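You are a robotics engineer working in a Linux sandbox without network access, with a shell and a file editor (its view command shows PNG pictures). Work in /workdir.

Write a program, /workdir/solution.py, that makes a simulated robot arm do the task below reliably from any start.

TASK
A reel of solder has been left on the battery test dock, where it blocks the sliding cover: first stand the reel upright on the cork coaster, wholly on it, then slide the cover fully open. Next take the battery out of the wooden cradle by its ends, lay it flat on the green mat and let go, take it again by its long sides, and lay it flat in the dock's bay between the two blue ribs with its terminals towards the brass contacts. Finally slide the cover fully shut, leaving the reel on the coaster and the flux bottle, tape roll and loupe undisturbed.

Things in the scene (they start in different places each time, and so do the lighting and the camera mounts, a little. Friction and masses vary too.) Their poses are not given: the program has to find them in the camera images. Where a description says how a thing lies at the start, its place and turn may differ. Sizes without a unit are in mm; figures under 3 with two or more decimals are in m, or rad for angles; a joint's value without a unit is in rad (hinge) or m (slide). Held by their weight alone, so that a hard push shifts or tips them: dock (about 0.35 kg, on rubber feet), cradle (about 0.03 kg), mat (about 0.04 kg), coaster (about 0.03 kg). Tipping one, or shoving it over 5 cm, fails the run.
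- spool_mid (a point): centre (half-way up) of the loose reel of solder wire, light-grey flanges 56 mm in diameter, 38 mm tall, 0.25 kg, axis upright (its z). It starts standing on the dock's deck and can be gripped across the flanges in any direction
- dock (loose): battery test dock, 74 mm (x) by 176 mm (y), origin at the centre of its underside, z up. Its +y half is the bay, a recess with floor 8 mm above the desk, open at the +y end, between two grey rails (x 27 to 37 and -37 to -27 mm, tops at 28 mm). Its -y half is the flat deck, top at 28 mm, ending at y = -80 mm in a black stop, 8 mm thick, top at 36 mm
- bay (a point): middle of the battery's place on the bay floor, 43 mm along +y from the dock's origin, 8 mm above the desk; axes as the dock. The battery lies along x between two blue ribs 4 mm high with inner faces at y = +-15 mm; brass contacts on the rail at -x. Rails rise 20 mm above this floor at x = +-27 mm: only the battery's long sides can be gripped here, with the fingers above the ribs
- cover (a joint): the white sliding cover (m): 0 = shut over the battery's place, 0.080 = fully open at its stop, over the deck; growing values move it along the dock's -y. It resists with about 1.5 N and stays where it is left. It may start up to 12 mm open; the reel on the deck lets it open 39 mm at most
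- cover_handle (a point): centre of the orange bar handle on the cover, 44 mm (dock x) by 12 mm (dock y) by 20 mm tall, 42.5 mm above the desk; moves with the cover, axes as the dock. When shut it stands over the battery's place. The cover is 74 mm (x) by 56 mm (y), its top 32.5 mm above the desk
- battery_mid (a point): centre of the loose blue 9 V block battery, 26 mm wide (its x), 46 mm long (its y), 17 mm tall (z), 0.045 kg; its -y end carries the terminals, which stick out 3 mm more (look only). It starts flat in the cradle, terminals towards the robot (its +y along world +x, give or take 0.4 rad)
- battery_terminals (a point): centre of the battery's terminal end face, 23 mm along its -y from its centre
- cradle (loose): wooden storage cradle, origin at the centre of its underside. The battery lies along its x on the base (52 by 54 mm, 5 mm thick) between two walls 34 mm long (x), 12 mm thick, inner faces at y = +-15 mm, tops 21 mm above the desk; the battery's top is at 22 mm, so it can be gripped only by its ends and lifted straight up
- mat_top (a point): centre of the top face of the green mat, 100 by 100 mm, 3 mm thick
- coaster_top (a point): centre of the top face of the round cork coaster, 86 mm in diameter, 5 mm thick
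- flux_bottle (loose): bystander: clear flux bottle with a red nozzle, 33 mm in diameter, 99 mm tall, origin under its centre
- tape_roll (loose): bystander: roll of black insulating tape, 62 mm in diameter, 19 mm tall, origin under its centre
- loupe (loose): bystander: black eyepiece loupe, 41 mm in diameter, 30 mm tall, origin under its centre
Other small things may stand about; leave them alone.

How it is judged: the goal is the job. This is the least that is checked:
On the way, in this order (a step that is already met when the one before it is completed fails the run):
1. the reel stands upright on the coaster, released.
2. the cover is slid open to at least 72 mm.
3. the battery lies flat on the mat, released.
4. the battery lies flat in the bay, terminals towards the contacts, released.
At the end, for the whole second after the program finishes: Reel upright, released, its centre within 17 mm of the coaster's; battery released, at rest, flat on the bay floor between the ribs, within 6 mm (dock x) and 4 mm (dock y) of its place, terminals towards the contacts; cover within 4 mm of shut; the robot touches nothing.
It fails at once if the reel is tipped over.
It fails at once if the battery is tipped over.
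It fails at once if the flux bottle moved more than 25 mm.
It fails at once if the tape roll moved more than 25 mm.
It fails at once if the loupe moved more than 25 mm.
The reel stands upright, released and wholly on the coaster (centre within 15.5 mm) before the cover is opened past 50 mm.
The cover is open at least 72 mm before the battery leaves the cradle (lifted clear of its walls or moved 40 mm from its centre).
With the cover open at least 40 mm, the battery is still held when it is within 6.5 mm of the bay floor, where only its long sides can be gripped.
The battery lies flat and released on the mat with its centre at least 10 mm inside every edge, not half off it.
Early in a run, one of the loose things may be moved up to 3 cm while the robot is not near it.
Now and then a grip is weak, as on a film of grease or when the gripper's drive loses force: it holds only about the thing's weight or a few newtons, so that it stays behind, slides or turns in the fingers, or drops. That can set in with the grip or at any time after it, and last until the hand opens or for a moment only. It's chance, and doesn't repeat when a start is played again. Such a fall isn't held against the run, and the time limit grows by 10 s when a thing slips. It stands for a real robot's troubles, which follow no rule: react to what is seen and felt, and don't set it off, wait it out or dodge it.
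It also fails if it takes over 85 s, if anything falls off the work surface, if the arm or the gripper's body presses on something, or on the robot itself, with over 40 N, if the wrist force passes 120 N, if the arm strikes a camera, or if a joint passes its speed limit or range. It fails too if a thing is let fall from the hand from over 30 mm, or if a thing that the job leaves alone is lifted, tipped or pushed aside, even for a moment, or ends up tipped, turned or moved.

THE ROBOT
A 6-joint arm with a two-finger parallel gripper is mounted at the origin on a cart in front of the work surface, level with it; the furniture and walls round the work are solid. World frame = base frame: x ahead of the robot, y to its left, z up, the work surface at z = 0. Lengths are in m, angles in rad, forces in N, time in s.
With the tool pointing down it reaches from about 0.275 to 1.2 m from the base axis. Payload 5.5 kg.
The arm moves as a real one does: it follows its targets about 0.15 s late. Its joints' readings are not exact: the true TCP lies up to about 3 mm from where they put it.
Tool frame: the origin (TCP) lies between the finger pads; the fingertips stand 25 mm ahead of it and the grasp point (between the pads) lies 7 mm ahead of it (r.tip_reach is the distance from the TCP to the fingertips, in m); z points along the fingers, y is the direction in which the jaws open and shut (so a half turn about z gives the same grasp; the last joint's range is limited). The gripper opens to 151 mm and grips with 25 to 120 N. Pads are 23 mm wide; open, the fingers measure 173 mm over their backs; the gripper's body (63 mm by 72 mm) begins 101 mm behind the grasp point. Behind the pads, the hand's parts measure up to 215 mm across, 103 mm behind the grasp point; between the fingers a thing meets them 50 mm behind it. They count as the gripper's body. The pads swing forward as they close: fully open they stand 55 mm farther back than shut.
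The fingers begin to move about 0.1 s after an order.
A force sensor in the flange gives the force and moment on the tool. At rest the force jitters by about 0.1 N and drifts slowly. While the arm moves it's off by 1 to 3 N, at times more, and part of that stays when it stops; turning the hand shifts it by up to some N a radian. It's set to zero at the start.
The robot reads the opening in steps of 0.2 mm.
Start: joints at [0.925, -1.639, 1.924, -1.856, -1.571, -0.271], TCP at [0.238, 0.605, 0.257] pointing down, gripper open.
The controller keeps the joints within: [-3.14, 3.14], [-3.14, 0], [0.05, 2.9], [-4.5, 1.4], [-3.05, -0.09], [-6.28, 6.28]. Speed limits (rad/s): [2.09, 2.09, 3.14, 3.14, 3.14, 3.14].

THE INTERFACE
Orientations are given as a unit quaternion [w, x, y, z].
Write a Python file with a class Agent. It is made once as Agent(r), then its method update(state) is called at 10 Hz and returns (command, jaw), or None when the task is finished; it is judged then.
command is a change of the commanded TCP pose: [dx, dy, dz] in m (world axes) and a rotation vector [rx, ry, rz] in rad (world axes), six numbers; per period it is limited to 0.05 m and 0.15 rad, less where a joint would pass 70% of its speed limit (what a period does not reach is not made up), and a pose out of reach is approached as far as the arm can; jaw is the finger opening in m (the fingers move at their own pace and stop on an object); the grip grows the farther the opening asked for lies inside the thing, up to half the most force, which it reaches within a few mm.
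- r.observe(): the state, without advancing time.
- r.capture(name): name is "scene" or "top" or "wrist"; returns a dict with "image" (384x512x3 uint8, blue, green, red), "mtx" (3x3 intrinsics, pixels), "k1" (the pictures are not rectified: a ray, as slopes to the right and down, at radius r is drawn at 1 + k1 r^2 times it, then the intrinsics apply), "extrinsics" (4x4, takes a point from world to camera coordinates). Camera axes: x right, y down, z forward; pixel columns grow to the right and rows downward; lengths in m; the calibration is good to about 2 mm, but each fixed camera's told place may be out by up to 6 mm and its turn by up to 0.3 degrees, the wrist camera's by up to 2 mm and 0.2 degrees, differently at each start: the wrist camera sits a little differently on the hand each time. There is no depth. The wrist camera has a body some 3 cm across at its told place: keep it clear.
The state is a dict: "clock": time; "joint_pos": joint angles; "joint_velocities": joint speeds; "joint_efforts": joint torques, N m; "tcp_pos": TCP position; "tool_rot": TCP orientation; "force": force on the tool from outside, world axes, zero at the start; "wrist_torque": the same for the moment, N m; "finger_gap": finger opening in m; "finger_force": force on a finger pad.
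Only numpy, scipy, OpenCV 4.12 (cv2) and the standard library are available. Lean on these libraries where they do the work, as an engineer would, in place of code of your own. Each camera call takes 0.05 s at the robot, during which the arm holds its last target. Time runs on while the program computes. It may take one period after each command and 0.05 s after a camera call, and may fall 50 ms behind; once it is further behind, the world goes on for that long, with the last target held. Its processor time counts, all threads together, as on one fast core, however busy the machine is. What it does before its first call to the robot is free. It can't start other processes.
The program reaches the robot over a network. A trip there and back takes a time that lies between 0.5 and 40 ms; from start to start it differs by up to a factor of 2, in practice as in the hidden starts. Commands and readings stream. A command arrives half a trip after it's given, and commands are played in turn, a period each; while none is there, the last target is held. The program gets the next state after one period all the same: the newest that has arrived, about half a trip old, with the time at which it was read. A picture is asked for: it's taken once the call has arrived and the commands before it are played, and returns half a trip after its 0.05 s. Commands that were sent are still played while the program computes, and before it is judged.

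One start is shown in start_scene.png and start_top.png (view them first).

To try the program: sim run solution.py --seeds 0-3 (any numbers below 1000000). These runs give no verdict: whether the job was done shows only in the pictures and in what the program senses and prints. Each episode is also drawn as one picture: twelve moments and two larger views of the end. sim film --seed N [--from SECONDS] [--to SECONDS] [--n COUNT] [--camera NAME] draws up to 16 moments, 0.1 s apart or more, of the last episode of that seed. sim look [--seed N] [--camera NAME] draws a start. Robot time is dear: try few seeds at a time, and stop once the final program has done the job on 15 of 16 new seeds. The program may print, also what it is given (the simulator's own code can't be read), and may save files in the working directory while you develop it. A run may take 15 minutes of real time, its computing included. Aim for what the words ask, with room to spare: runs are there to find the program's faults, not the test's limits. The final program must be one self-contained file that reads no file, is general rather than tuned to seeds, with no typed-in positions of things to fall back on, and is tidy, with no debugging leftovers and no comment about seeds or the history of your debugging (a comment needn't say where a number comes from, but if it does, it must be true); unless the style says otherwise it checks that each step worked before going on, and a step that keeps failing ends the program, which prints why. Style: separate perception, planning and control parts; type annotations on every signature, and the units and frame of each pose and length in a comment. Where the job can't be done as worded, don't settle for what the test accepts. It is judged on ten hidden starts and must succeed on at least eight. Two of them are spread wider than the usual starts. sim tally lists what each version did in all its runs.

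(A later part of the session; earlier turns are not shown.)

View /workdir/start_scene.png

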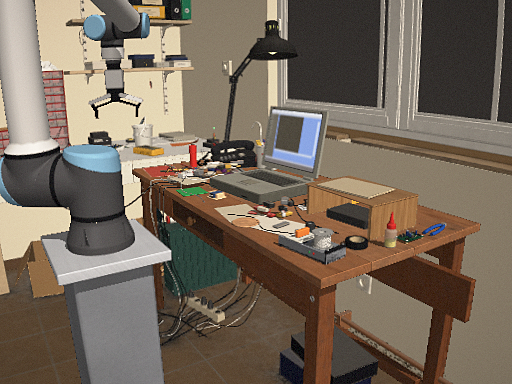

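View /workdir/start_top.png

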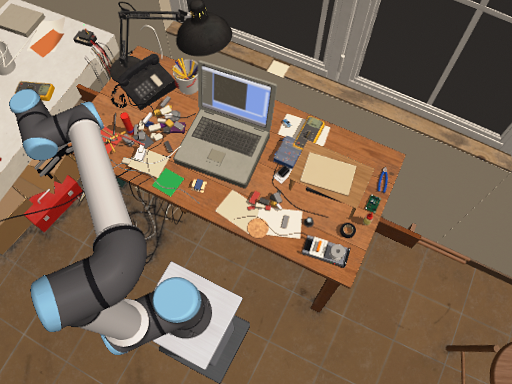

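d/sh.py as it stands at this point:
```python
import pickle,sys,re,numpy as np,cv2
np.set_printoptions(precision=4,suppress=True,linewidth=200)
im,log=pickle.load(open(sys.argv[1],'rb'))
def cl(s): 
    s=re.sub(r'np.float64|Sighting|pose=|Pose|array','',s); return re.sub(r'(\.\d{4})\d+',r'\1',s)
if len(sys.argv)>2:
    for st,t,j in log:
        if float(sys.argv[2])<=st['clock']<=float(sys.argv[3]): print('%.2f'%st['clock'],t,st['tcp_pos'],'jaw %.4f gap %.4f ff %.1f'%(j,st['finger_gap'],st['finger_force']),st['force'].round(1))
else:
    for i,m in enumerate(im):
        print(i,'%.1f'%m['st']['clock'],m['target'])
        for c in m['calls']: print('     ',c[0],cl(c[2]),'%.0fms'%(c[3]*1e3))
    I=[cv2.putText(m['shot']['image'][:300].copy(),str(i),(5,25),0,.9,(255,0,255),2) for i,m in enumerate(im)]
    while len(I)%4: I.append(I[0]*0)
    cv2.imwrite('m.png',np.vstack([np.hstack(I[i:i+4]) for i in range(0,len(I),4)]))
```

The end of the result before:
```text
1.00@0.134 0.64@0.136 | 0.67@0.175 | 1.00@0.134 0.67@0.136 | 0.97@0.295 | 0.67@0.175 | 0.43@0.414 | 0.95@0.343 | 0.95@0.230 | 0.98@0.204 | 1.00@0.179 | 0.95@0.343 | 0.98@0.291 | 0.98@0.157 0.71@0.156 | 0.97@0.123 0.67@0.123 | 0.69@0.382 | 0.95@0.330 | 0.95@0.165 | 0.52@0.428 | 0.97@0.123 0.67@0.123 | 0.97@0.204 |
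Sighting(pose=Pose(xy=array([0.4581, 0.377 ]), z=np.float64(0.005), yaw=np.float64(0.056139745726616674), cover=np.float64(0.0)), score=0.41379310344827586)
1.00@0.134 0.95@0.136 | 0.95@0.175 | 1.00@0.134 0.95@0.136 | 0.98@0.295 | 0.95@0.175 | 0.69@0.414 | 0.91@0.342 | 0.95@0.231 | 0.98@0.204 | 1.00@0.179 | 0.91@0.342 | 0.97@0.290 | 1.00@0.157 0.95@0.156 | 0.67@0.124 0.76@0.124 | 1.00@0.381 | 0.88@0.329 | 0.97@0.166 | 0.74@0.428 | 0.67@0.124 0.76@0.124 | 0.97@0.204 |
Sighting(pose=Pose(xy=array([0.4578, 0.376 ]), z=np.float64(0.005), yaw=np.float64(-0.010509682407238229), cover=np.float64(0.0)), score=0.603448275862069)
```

```bash
cd /workdir; sim run solution.py --seeds 2000-2007 | grep -v -e drawn -e printed
```

```text
seed 2000: ran (53.17 s, 2.19 s of it while the program computed)
  peaks (forces smoothed over 0.04 s; joint_speed as a share of its limit): {'wrist_N': 22.35, 'joint_speed': 0.48}
      4.9 s  done: find the things (camera offset +1.3 mm)
     16.1 s  done: stand the reel on the coaster (0.4 mm off centre)
     22.9 s  done: open the cover (79.9 mm open)
     34.7 s  done: lay the battery on the mat (0.4 mm from the spot aimed at)
     45.9 s  done: lay the battery in the bay (-0.1 mm along, -0.1 mm across)
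     51.7 s  done: shut the cover (0.4 mm open)
seed 2001: ran (52.38 s, 2.48 s of it while the program computed)
  peaks (forces smoothed over 0.04 s; joint_speed as a share of its limit): {'wrist_N': 17.65, 'joint_speed': 0.48}
      5.3 s  done: find the things (camera offset +2.5 mm)
     16.3 s  done: stand the reel on the coaster (0.3 mm off centre)
     22.9 s  done: open the cover (80.1 mm open)
     35.2 s  done: lay the battery on the mat (2.4 mm from the spot aimed at)
     45.1 s  done: lay the battery in the bay (+0.3 mm along, +0.0 mm across)
     51.0 s  done: shut the cover (0.1 mm open)
seed 2002: ran (57.93 s, 2.12 s of it while the program computed)
  peaks (forces smoothed over 0.04 s; joint_speed as a share of its limit): {'wrist_N': 20.57, 'joint_speed': 0.48}
      4.5 s  done: find the things (camera offset +1.7 mm)
     15.8 s  done: stand the reel on the coaster (0.7 mm off centre)
     22.6 s  done: open the cover (80.3 mm open)
     34.0 s  done: lay the battery on the mat (0.7 mm from the spot aimed at)
     44.8 s  done: lay the battery in the bay (+0.0 mm along, -0.2 mm across)
     51.4 s  setback: shut the cover: the cover stands 29.5 mm open
     56.4 s  done: shut the cover (1.3 mm open)
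seed 2003: ran (52.66 s, 2.83 s of it while the program computed)
  peaks (forces smoothed over 0.04 s; joint_speed as a share of its limit): {'wrist_N': 20.09, 'joint_speed': 0.48}
      5.6 s  done: find the things (camera offset +2.0 mm)
     16.6 s  done: stand the reel on the coaster (0.2 mm off centre)
     23.1 s  done: open the cover (79.6 mm open)
     34.5 s  done: lay the battery on the mat (1.8 mm from the spot aimed at)
     45.4 s  done: lay the battery in the bay (+0.1 mm along, +0.2 mm across)
     51.3 s  done: shut the cover (0.1 mm open)
seed 2004: stopped at 30.87 s: the force at the wrist passed 120 N (30.87 s, 2.0 s of it while the program computed)
  peaks (forces smoothed over 0.04 s; joint_speed as a share of its limit): {'wrist_N': 121.62, 'joint_speed': 0.53}
      5.0 s  done: find the things (camera offset +2.0 mm)
     16.4 s  done: stand the reel on the coaster (0.3 mm off centre)
     23.4 s  done: open the cover (80.1 mm open)
seed 2005: ran (52.81 s, 0.53 s of it while the program computed)
  peaks (forces smoothed over 0.04 s; joint_speed as a share of its limit): {'wrist_N': 17.7, 'joint_speed': 0.53}
      3.6 s  done: find the things (camera offset -0.1 mm)
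     14.5 s  done: stand the reel on the coaster (0.5 mm off centre)
     21.4 s  done: open the cover (79.8 mm open)
     35.3 s  done: lay the battery on the mat (1.3 mm from the spot aimed at)
     45.6 s  done: lay the battery in the bay (-0.1 mm along, -0.3 mm across)
     51.4 s  done: shut the cover (0.3 mm open)
seed 2006: ran (51.28 s, 1.09 s of it while the program computed)
  peaks (forces smoothed over 0.04 s; joint_speed as a share of its limit): {'wrist_N': 19.16, 'joint_speed': 0.48}
      4.1 s  done: find the things (camera offset +2.4 mm)
     15.1 s  done: stand the reel on the coaster (0.2 mm off centre)
     22.0 s  done: open the cover (80.0 mm open)
     33.4 s  done: lay the battery on the mat (1.7 mm from the spot aimed at)
     44.1 s  done: lay the battery in the bay (-0.0 mm along, +0.6 mm across)
     49.9 s  done: shut the cover (0.3 mm open)
seed 2007: ran (54.09 s, 1.26 s of it while the program computed)
  peaks (forces smoothed over 0.04 s; joint_speed as a share of its limit): {'wrist_N': 17.45, 'joint_speed': 0.54}
      4.1 s  done: find the things (camera offset -0.0 mm)
     14.7 s  done: stand the reel on the coaster (0.5 mm off centre)
     21.2 s  done: open the cover (80.0 mm open)
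     26.1 s  setback: lay the battery on the mat: it slipped out of the fingers
     37.1 s  done: lay the battery on the mat (1.4 mm from the spot aimed at)
     46.8 s  done: lay the battery in the bay (-0.0 mm along, -0.5 mm across)
     52.7 s  done: shut the cover (0.3 mm open)
8 run
```

```bash
cd /workdir; sim film --seed 2004 --from 26.3 --to 30.85 --n 16 --camera wrist;  sim film --seed 2002 --from 45.4 --to 52.5 --n 16 --camera wrist; ls pics | grep 2004; sim tally | tail -1
```

```text
picture: /workdir/pics/part_3_2004.png
picture: /workdir/pics/part_4_2002.png
film_40_2004.png
part_3_2004.png
version 15, solution.py as it stands: 8 runs, on seeds 2000-2007; peak wrist force 122 N, highest fall 0 mm, largest shift of a thing to be left alone 0 mm
```

View /workdir/pics/part_3_2004.png

View /workdir/pics/film_40_2004.png

View /workdir/pics/part_4_2002.png

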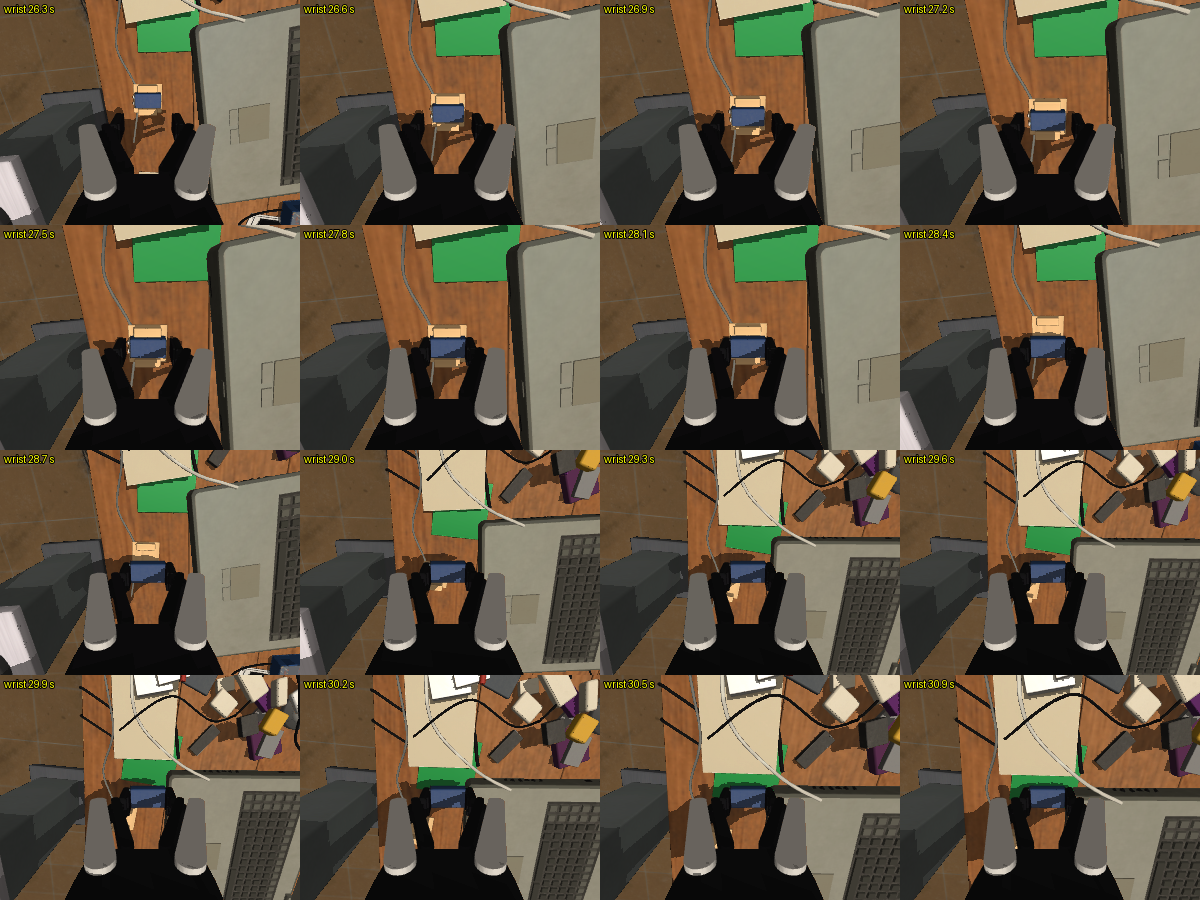

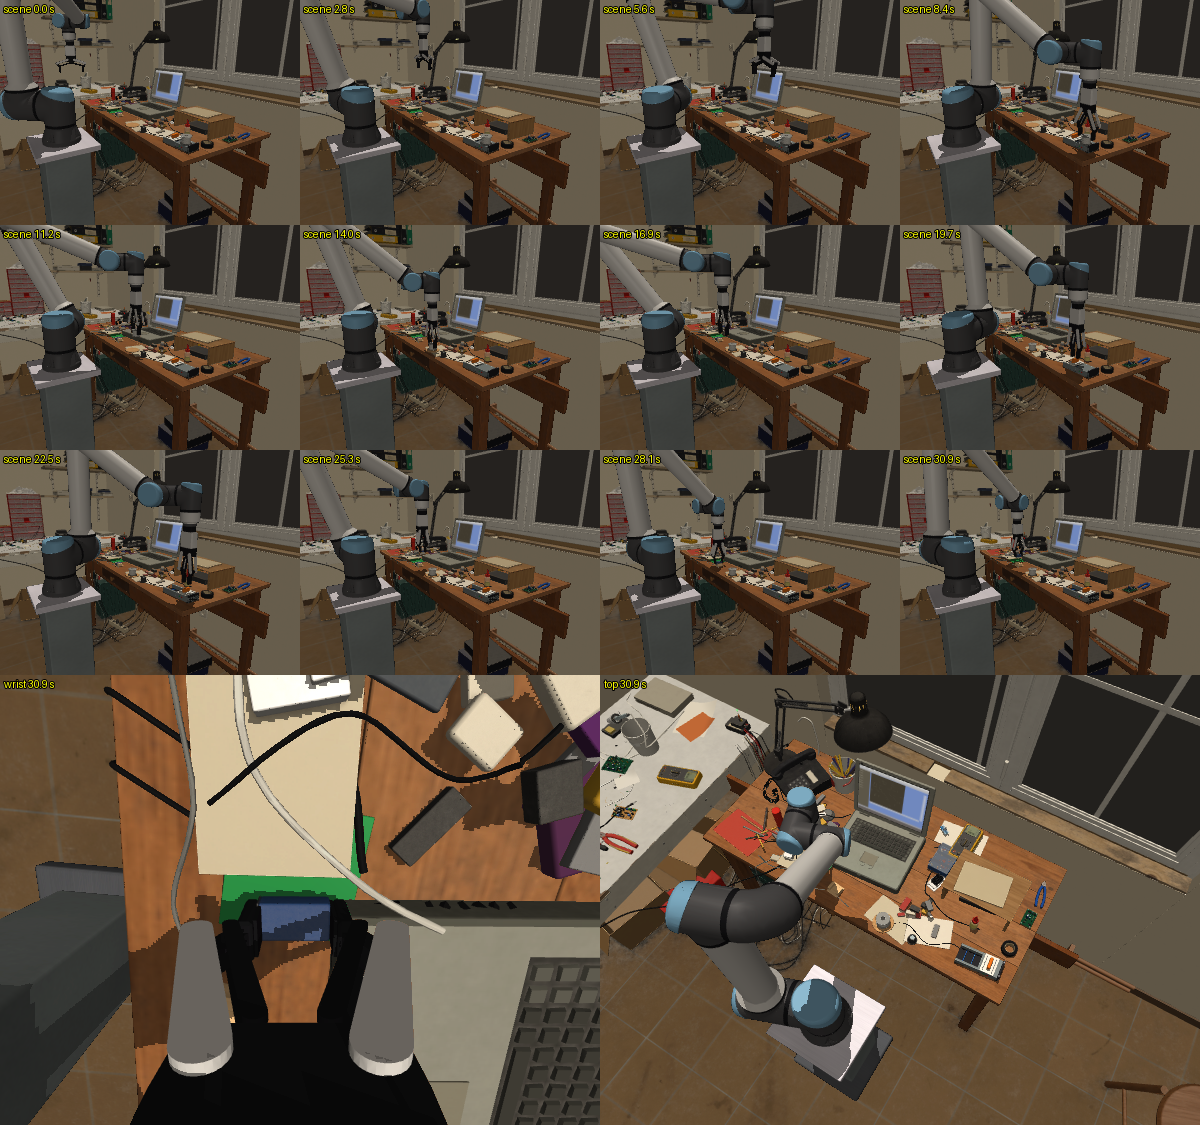

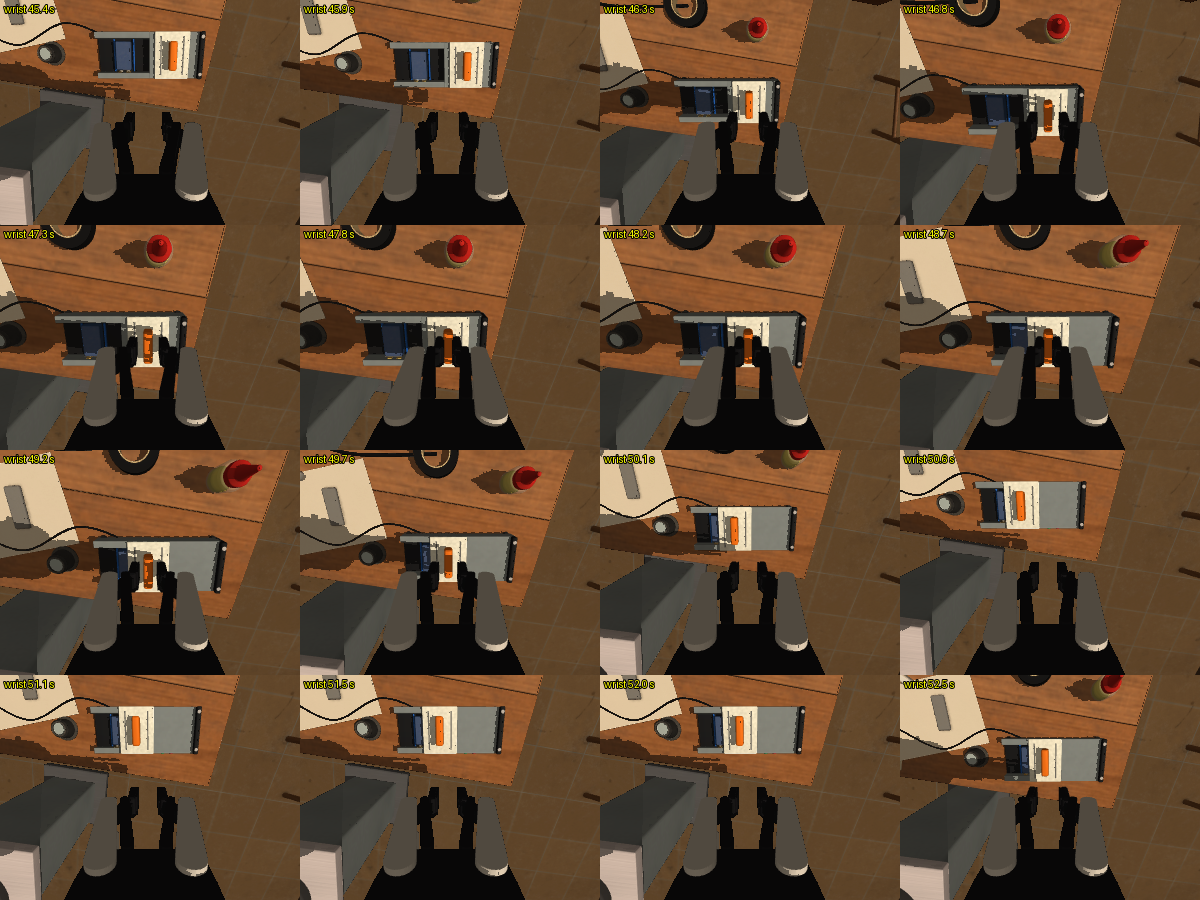

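```bash
cd /workdir/d; python3 sh.py run_219396.pkl 17 19.4 | cut -c1-130; python3 sh.py run_219396.pkl 47 49.4| cut -c1-130; python3 sh.py run_219221.pkl 56.5 58.8| cut -c1-130; cd ..; sim look --seed 2004 --camera top; sim film --seed 2004 --from 1.9 --to 25.6 --n 2 --camera wrist
```

```text
17.00 [ 0.5408 -0.35    0.0665 -0.0193] [ 0.5409 -0.3501  0.0809] jaw 0.0280 gap 0.0279 ff 0.0 [-1.  -1.7 -0.2]
17.10 [ 0.5408 -0.35    0.0643 -0.0193] [ 0.5408 -0.35    0.0753] jaw 0.0280 gap 0.0279 ff 0.0 [-1.9 -2.1  0.4]
17.20 [ 0.5408 -0.35    0.0643 -0.0193] [ 0.5408 -0.35    0.07  ] jaw 0.0280 gap 0.0279 ff 0.0 [-1.6 -1.5 -0.2]
17.30 [ 0.5408 -0.35    0.0643 -0.0193] [ 0.5407 -0.3499  0.0664] jaw 0.0090 gap 0.0279 ff 0.0 [-1.9 -2.  -0.1]
17.40 [ 0.5408 -0.35    0.0643 -0.0193] [ 0.5407 -0.3499  0.0648] jaw 0.0090 gap 0.0279 ff 0.0 [-1.9 -1.7 -0.1]
17.50 [ 0.5408 -0.35    0.0643 -0.0193] [ 0.5408 -0.35    0.0644] jaw 0.0090 gap 0.0177 ff 0.0 [-1.6 -1.7 -0.1]
17.60 [ 0.5408 -0.35    0.0643 -0.0193] [ 0.5409 -0.3502  0.0646] jaw 0.0090 gap 0.0100 ff 29.8 [-4.9 -0.5  6.7]
17.70 [ 0.5408 -0.3518  0.0643 -0.0193] [ 0.5409 -0.3502  0.0646] jaw 0.0090 gap 0.0100 ff 30.0 [-4.8 -0.6  6.8]
17.80 [ 0.5407 -0.3566  0.0643 -0.0193] [ 0.5408 -0.3503  0.0646] jaw 0.0090 gap 0.0100 ff 30.0 [-5.  -0.   7.3]
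17.90 [ 0.5405 -0.3639  0.0643 -0.0193] [ 0.5408 -0.3511  0.0646] jaw 0.0090 gap 0.0100 ff 30.0 [-4.9  0.1  7.2]
18.00 [ 0.5404 -0.3727  0.0643 -0.0193] [ 0.5407 -0.3541  0.0646] jaw 0.0090 gap 0.0100 ff 30.0 [-5.1  0.2  7.4]
18.10 [ 0.5402 -0.3825  0.0643 -0.0193] [ 0.5406 -0.3596  0.0646] jaw 0.0090 gap 0.0100 ff 30.0 [-5.2  0.2  8.3]
18.20 [ 0.54   -0.3924  0.0643 -0.0193] [ 0.5405 -0.3672  0.0646] jaw 0.0090 gap 0.0100 ff 30.0 [-5.3  0.6  8.1]
18.30 [ 0.5398 -0.4018  0.0643 -0.0193] [ 0.5403 -0.3761  0.0646] jaw 0.0090 gap 0.0100 ff 30.0 [-6.1 -0.2  8.3]
18.40 [ 0.5396 -0.41    0.0643 -0.0193] [ 0.5402 -0.3857  0.0646] jaw 0.0090 gap 0.0100 ff 30.1 [-6.1 -0.1  8. ]
18.50 [ 0.5395 -0.4161  0.0643 -0.0193] [ 0.54   -0.3953  0.0646] jaw 0.0090 gap 0.0100 ff 30.1 [-5.3 -0.1  8.3]
18.60 [ 0.5394 -0.4196  0.0643 -0.0193] [ 0.5398 -0.4042  0.0647] jaw 0.0090 gap 0.0100 ff 30.1 [-6.   0.1  8.5]
18.70 [ 0.5394 -0.4201  0.0643 -0.0193] [ 0.5396 -0.4115  0.0647] jaw 0.0090 gap 0.0100 ff 30.1 [-4.7  0.5  7.7]
18.80 [ 0.5394 -0.4201  0.0643 -0.0193] [ 0.5395 -0.4167  0.0647] jaw 0.0090 gap 0.0100 ff 30.1 [-4.7 -0.6  9. ]
18.90 [ 0.5394 -0.4201  0.0643 -0.0193] [ 0.5395 -0.4192  0.0647] jaw 0.0240 gap 0.0100 ff 30.3 [-4.   2.1  9.4]
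19.00 [ 0.5394 -0.4201  0.0643 -0.0193] [ 0.5397 -0.4198  0.0647] jaw 0.0240 gap 0.0100 ff 30.3 [-2.9  3.   8.8]
19.10 [ 0.5394 -0.4201  0.0643 -0.0193] [ 0.5395 -0.42    0.0644] jaw 0.0240 gap 0.0202 ff 0.0 [-1.8 -2.  -0.7]
19.20 [ 0.5394 -0.4201  0.0713 -0.0193] [ 0.5394 -0.42    0.0643] jaw 0.0240 gap 0.0239 ff 0.0 [-1.6 -2.  -0.4]
19.30 [ 0.5394 -0.4201  0.0883 -0.0193] [ 0.5394 -0.42    0.0644] jaw 0.0240 gap 0.0239 ff 0.0 [-1.7 -1.8 -1.2]
19.40 [ 0.5394 -0.4201  0.1094 -0.0193] [ 0.5393 -0.4199  0.0678] jaw 0.0240 gap 0.0239 ff 0.0 [-1.8 -1.6 -2. ]
47.02 [ 0.5397 -0.4199  0.0643 -0.0209] [ 0.5397 -0.4199  0.0701] jaw 0.0280 gap 0.0279 ff 0.0 [-1.7 -2.3 -0.3]
47.12 [ 0.5397 -0.4199  0.0643 -0.0209] [ 0.5396 -0.4199  0.0664] jaw 0.0090 gap 0.0279 ff 0.0 [-2.1 -1.6  0.2]
47.23 [ 0.5397 -0.4199  0.0643 -0.0209] [ 0.5396 -0.4198  0.0648] jaw 0.0090 gap 0.0279 ff 0.0 [-1.8 -1.9 -0.2]
47.33 [ 0.5397 -0.4199  0.0643 -0.0209] [ 0.5397 -0.4199  0.0644] jaw 0.0090 gap 0.0177 ff 0.0 [-1.6 -1.9 -0.2]
47.42 [ 0.5397 -0.4199  0.0643 -0.0209] [ 0.5398 -0.42    0.0646] jaw 0.0090 gap 0.0100 ff 30.0 [-4.1  1.   7.2]
47.52 [ 0.5397 -0.4184  0.0643 -0.0209] [ 0.5398 -0.42    0.0646] jaw 0.0090 gap 0.0100 ff 30.1 [-4.1  1.   7. ]
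47.62 [ 0.5398 -0.414   0.0643 -0.0209] [ 0.5398 -0.42    0.0646] jaw 0.0090 gap 0.0100 ff 30.0 [-4.   0.1  6.8]
47.73 [ 0.5399 -0.4074  0.0643 -0.0209] [ 0.5398 -0.4195  0.0646] jaw 0.0090 gap 0.0100 ff 29.7 [-3.8 -3.7  2.8]
47.83 [ 0.5401 -0.3992  0.0643 -0.0209] [ 0.5398 -0.4168  0.0646] jaw 0.0090 gap 0.0100 ff 29.7 [-3.5 -3.8  3. ]
47.92 [ 0.5403 -0.3899  0.0643 -0.0209] [ 0.5399 -0.4119  0.0646] jaw 0.0090 gap 0.0100 ff 29.7 [-3.5 -4.9  2.8]
48.02 [ 0.5405 -0.38    0.0643 -0.0209] [ 0.5401 -0.4049  0.0646] jaw 0.0090 gap 0.0100 ff 29.7 [-3.8 -4.4  3. ]
48.12 [ 0.5407 -0.3701  0.0643 -0.0209] [ 0.5403 -0.3965  0.0646] jaw 0.0090 gap 0.0100 ff 29.7 [-4.4 -4.3  2.6]
48.23 [ 0.5409 -0.3607  0.0643 -0.0209] [ 0.5404 -0.3871  0.0646] jaw 0.0090 gap 0.0100 ff 29.7 [-4.  -3.9  3.1]
48.33 [ 0.5411 -0.3525  0.0643 -0.0209] [ 0.5407 -0.3774  0.0646] jaw 0.0090 gap 0.0100 ff 29.7 [-3.6 -4.5  3.1]
48.42 [ 0.5412 -0.3459  0.0643 -0.0209] [ 0.5408 -0.3678  0.0645] jaw 0.0090 gap 0.0100 ff 29.7 [-3.8 -3.6  2.5]
48.52 [ 0.5413 -0.3415  0.0643 -0.0209] [ 0.541  -0.3589  0.0645] jaw 0.0090 gap 0.0100 ff 29.6 [-3.3 -4.   2.3]
48.62 [ 0.5414 -0.3399  0.0643 -0.0209] [ 0.5412 -0.3513  0.0645] jaw 0.0090 gap 0.0100 ff 29.6 [-3.2 -3.3  2.9]
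48.73 [ 0.5414 -0.3399  0.0643 -0.0209] [ 0.5413 -0.3455  0.0645] jaw 0.0090 gap 0.0100 ff 29.6 [-3.1 -4.   2.2]
48.83 [ 0.5414 -0.3399  0.0643 -0.0209] [ 0.5414 -0.3421  0.0645] jaw 0.0090 gap 0.0100 ff 29.6 [-3.2 -3.2  2.1]
48.92 [ 0.5414 -0.3399  0.0643 -0.0209] [ 0.5414 -0.3407  0.0645] jaw 0.0240 gap 0.0100 ff 29.6 [-3.2 -3.3  2.2]
49.02 [ 0.5414 -0.3399  0.0643 -0.0209] [ 0.5414 -0.3404  0.0645] jaw 0.0240 gap 0.0100 ff 29.6 [-3.3 -3.6  2.7]
49.12 [ 0.5414 -0.3399  0.0643 -0.0209] [ 0.5414 -0.34    0.0643] jaw 0.0240 gap 0.0202 ff 0.0 [-2.1 -1.9 -0.2]
49.23 [ 0.5414 -0.3399  0.0713 -0.0209] [ 0.5414 -0.3399  0.0643] jaw 0.0240 gap 0.0239 ff 0.0 [-1.8 -2.  -0. ]
49.33 [ 0.5414 -0.3399  0.0883 -0.0209] [ 0.5413 -0.3399  0.0644] jaw 0.0240 gap 0.0239 ff 0.0 [-2.  -2.1 -1. ]
56.55 [ 0.5352 -0.4138  0.0643 -0.1814] [ 0.5352 -0.4138  0.0697] jaw 0.0280 gap 0.0279 ff 0.0 [-2.2 -0.3 -0.7]
56.65 [ 0.5352 -0.4138  0.0643 -0.1814] [ 0.5351 -0.4137  0.0661] jaw 0.0090 gap 0.0279 ff 0.0 [-2.5 -0.8  0.2]
56.75 [ 0.5352 -0.4138  0.0643 -0.1814] [ 0.5351 -0.4137  0.0647] jaw 0.0090 gap 0.0279 ff 0.0 [-1.6 -1.1  0.6]
56.85 [ 0.5352 -0.4138  0.0643 -0.1814] [ 0.5352 -0.4138  0.0644] jaw 0.0090 gap 0.0164 ff 0.0 [-1.9 -1.1  0.8]
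56.95 [ 0.5352 -0.4138  0.0643 -0.1814] [ 0.5354 -0.4139  0.0646] jaw 0.0090 gap 0.0100 ff 30.0 [-3.6  1.5  7.9]
57.05 [ 0.5355 -0.4123  0.0643 -0.1814] [ 0.5354 -0.4139  0.0646] jaw 0.0090 gap 0.0100 ff 30.0 [-3.5  1.6  8.1]
57.15 [ 0.5363 -0.408   0.0643 -0.1814] [ 0.5354 -0.4139  0.0646] jaw 0.0090 gap 0.0100 ff 29.9 [-3.6  0.6  7.3]
57.25 [ 0.5375 -0.4016  0.0643 -0.1814] [ 0.5355 -0.4132  0.0646] jaw 0.0090 gap 0.0100 ff 29.7 [-3.4 -2.8  4.8]
57.35 [ 0.5389 -0.3935  0.0643 -0.1814] [ 0.536  -0.4105  0.0646] jaw 0.0090 gap 0.0100 ff 29.7 [-3.6 -3.2  5.2]
57.45 [ 0.5406 -0.3844  0.0643 -0.1814] [ 0.5369 -0.4055  0.0646] jaw 0.0090 gap 0.0100 ff 29.7 [-2.6 -2.8  5.1]
57.55 [ 0.5424 -0.3746  0.0643 -0.1814] [ 0.5382 -0.3985  0.0646] jaw 0.0090 gap 0.0100 ff 29.7 [-3.  -3.2  3.7]
57.65 [ 0.5442 -0.3649  0.0643 -0.1814] [ 0.5398 -0.3902  0.0646] jaw 0.0090 gap 0.0100 ff 29.7 [-2.7 -3.1  4.1]
57.75 [ 0.5459 -0.3556  0.0643 -0.1814] [ 0.5415 -0.3809  0.0646] jaw 0.0090 gap 0.0100 ff 29.6 [-4.4 -2.6  4.3]
57.85 [ 0.5474 -0.3474  0.0643 -0.1814] [ 0.5433 -0.3713  0.0646] jaw 0.0090 gap 0.0100 ff 29.6 [-3.1 -2.5  3.2]
57.95 [ 0.5486 -0.3408  0.0643 -0.1814] [ 0.545  -0.3619  0.0646] jaw 0.0090 gap 0.0100 ff 29.6 [-3.2 -3.4  3.9]
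58.05 [ 0.5494 -0.3364  0.0643 -0.1814] [ 0.5466 -0.3532  0.0646] jaw 0.0090 gap 0.0100 ff 29.5 [-2.4 -1.4  2.2]
58.15 [ 0.5498 -0.3345  0.0643 -0.1814] [ 0.548  -0.3457  0.0646] jaw 0.0090 gap 0.0100 ff 29.5 [-1.8 -2.3  2.3]
58.25 [ 0.5498 -0.3345  0.0643 -0.1814] [ 0.549  -0.34    0.0646] jaw 0.0090 gap 0.0100 ff 29.5 [-0.7 -2.5  1.9]
58.35 [ 0.5498 -0.3345  0.0643 -0.1814] [ 0.5497 -0.3367  0.0646] jaw 0.0090 gap 0.0100 ff 29.5 [-1.9 -2.3  2.3]
58.45 [ 0.5498 -0.3345  0.0643 -0.1814] [ 0.5499 -0.3353  0.0646] jaw 0.0240 gap 0.0100 ff 29.5 [-1.8 -2.7  2.1]
58.55 [ 0.5498 -0.3345  0.0643 -0.1814] [ 0.55   -0.335   0.0646] jaw 0.0240 gap 0.0100 ff 29.5 [-2.  -2.9  2.1]
58.65 [ 0.5498 -0.3345  0.0643 -0.1814] [ 0.5498 -0.3346  0.0643] jaw 0.0240 gap 0.0214 ff 0.0 [-2.8 -1.3  0.5]
58.75 [ 0.5498 -0.3345  0.0713 -0.1814] [ 0.5498 -0.3345  0.0643] jaw 0.0240 gap 0.0239 ff 0.0 [-2.5 -1.7  0.5]
picture: /workdir/pics/look_40.png
picture: /workdir/pics/part_5_2004.png
```

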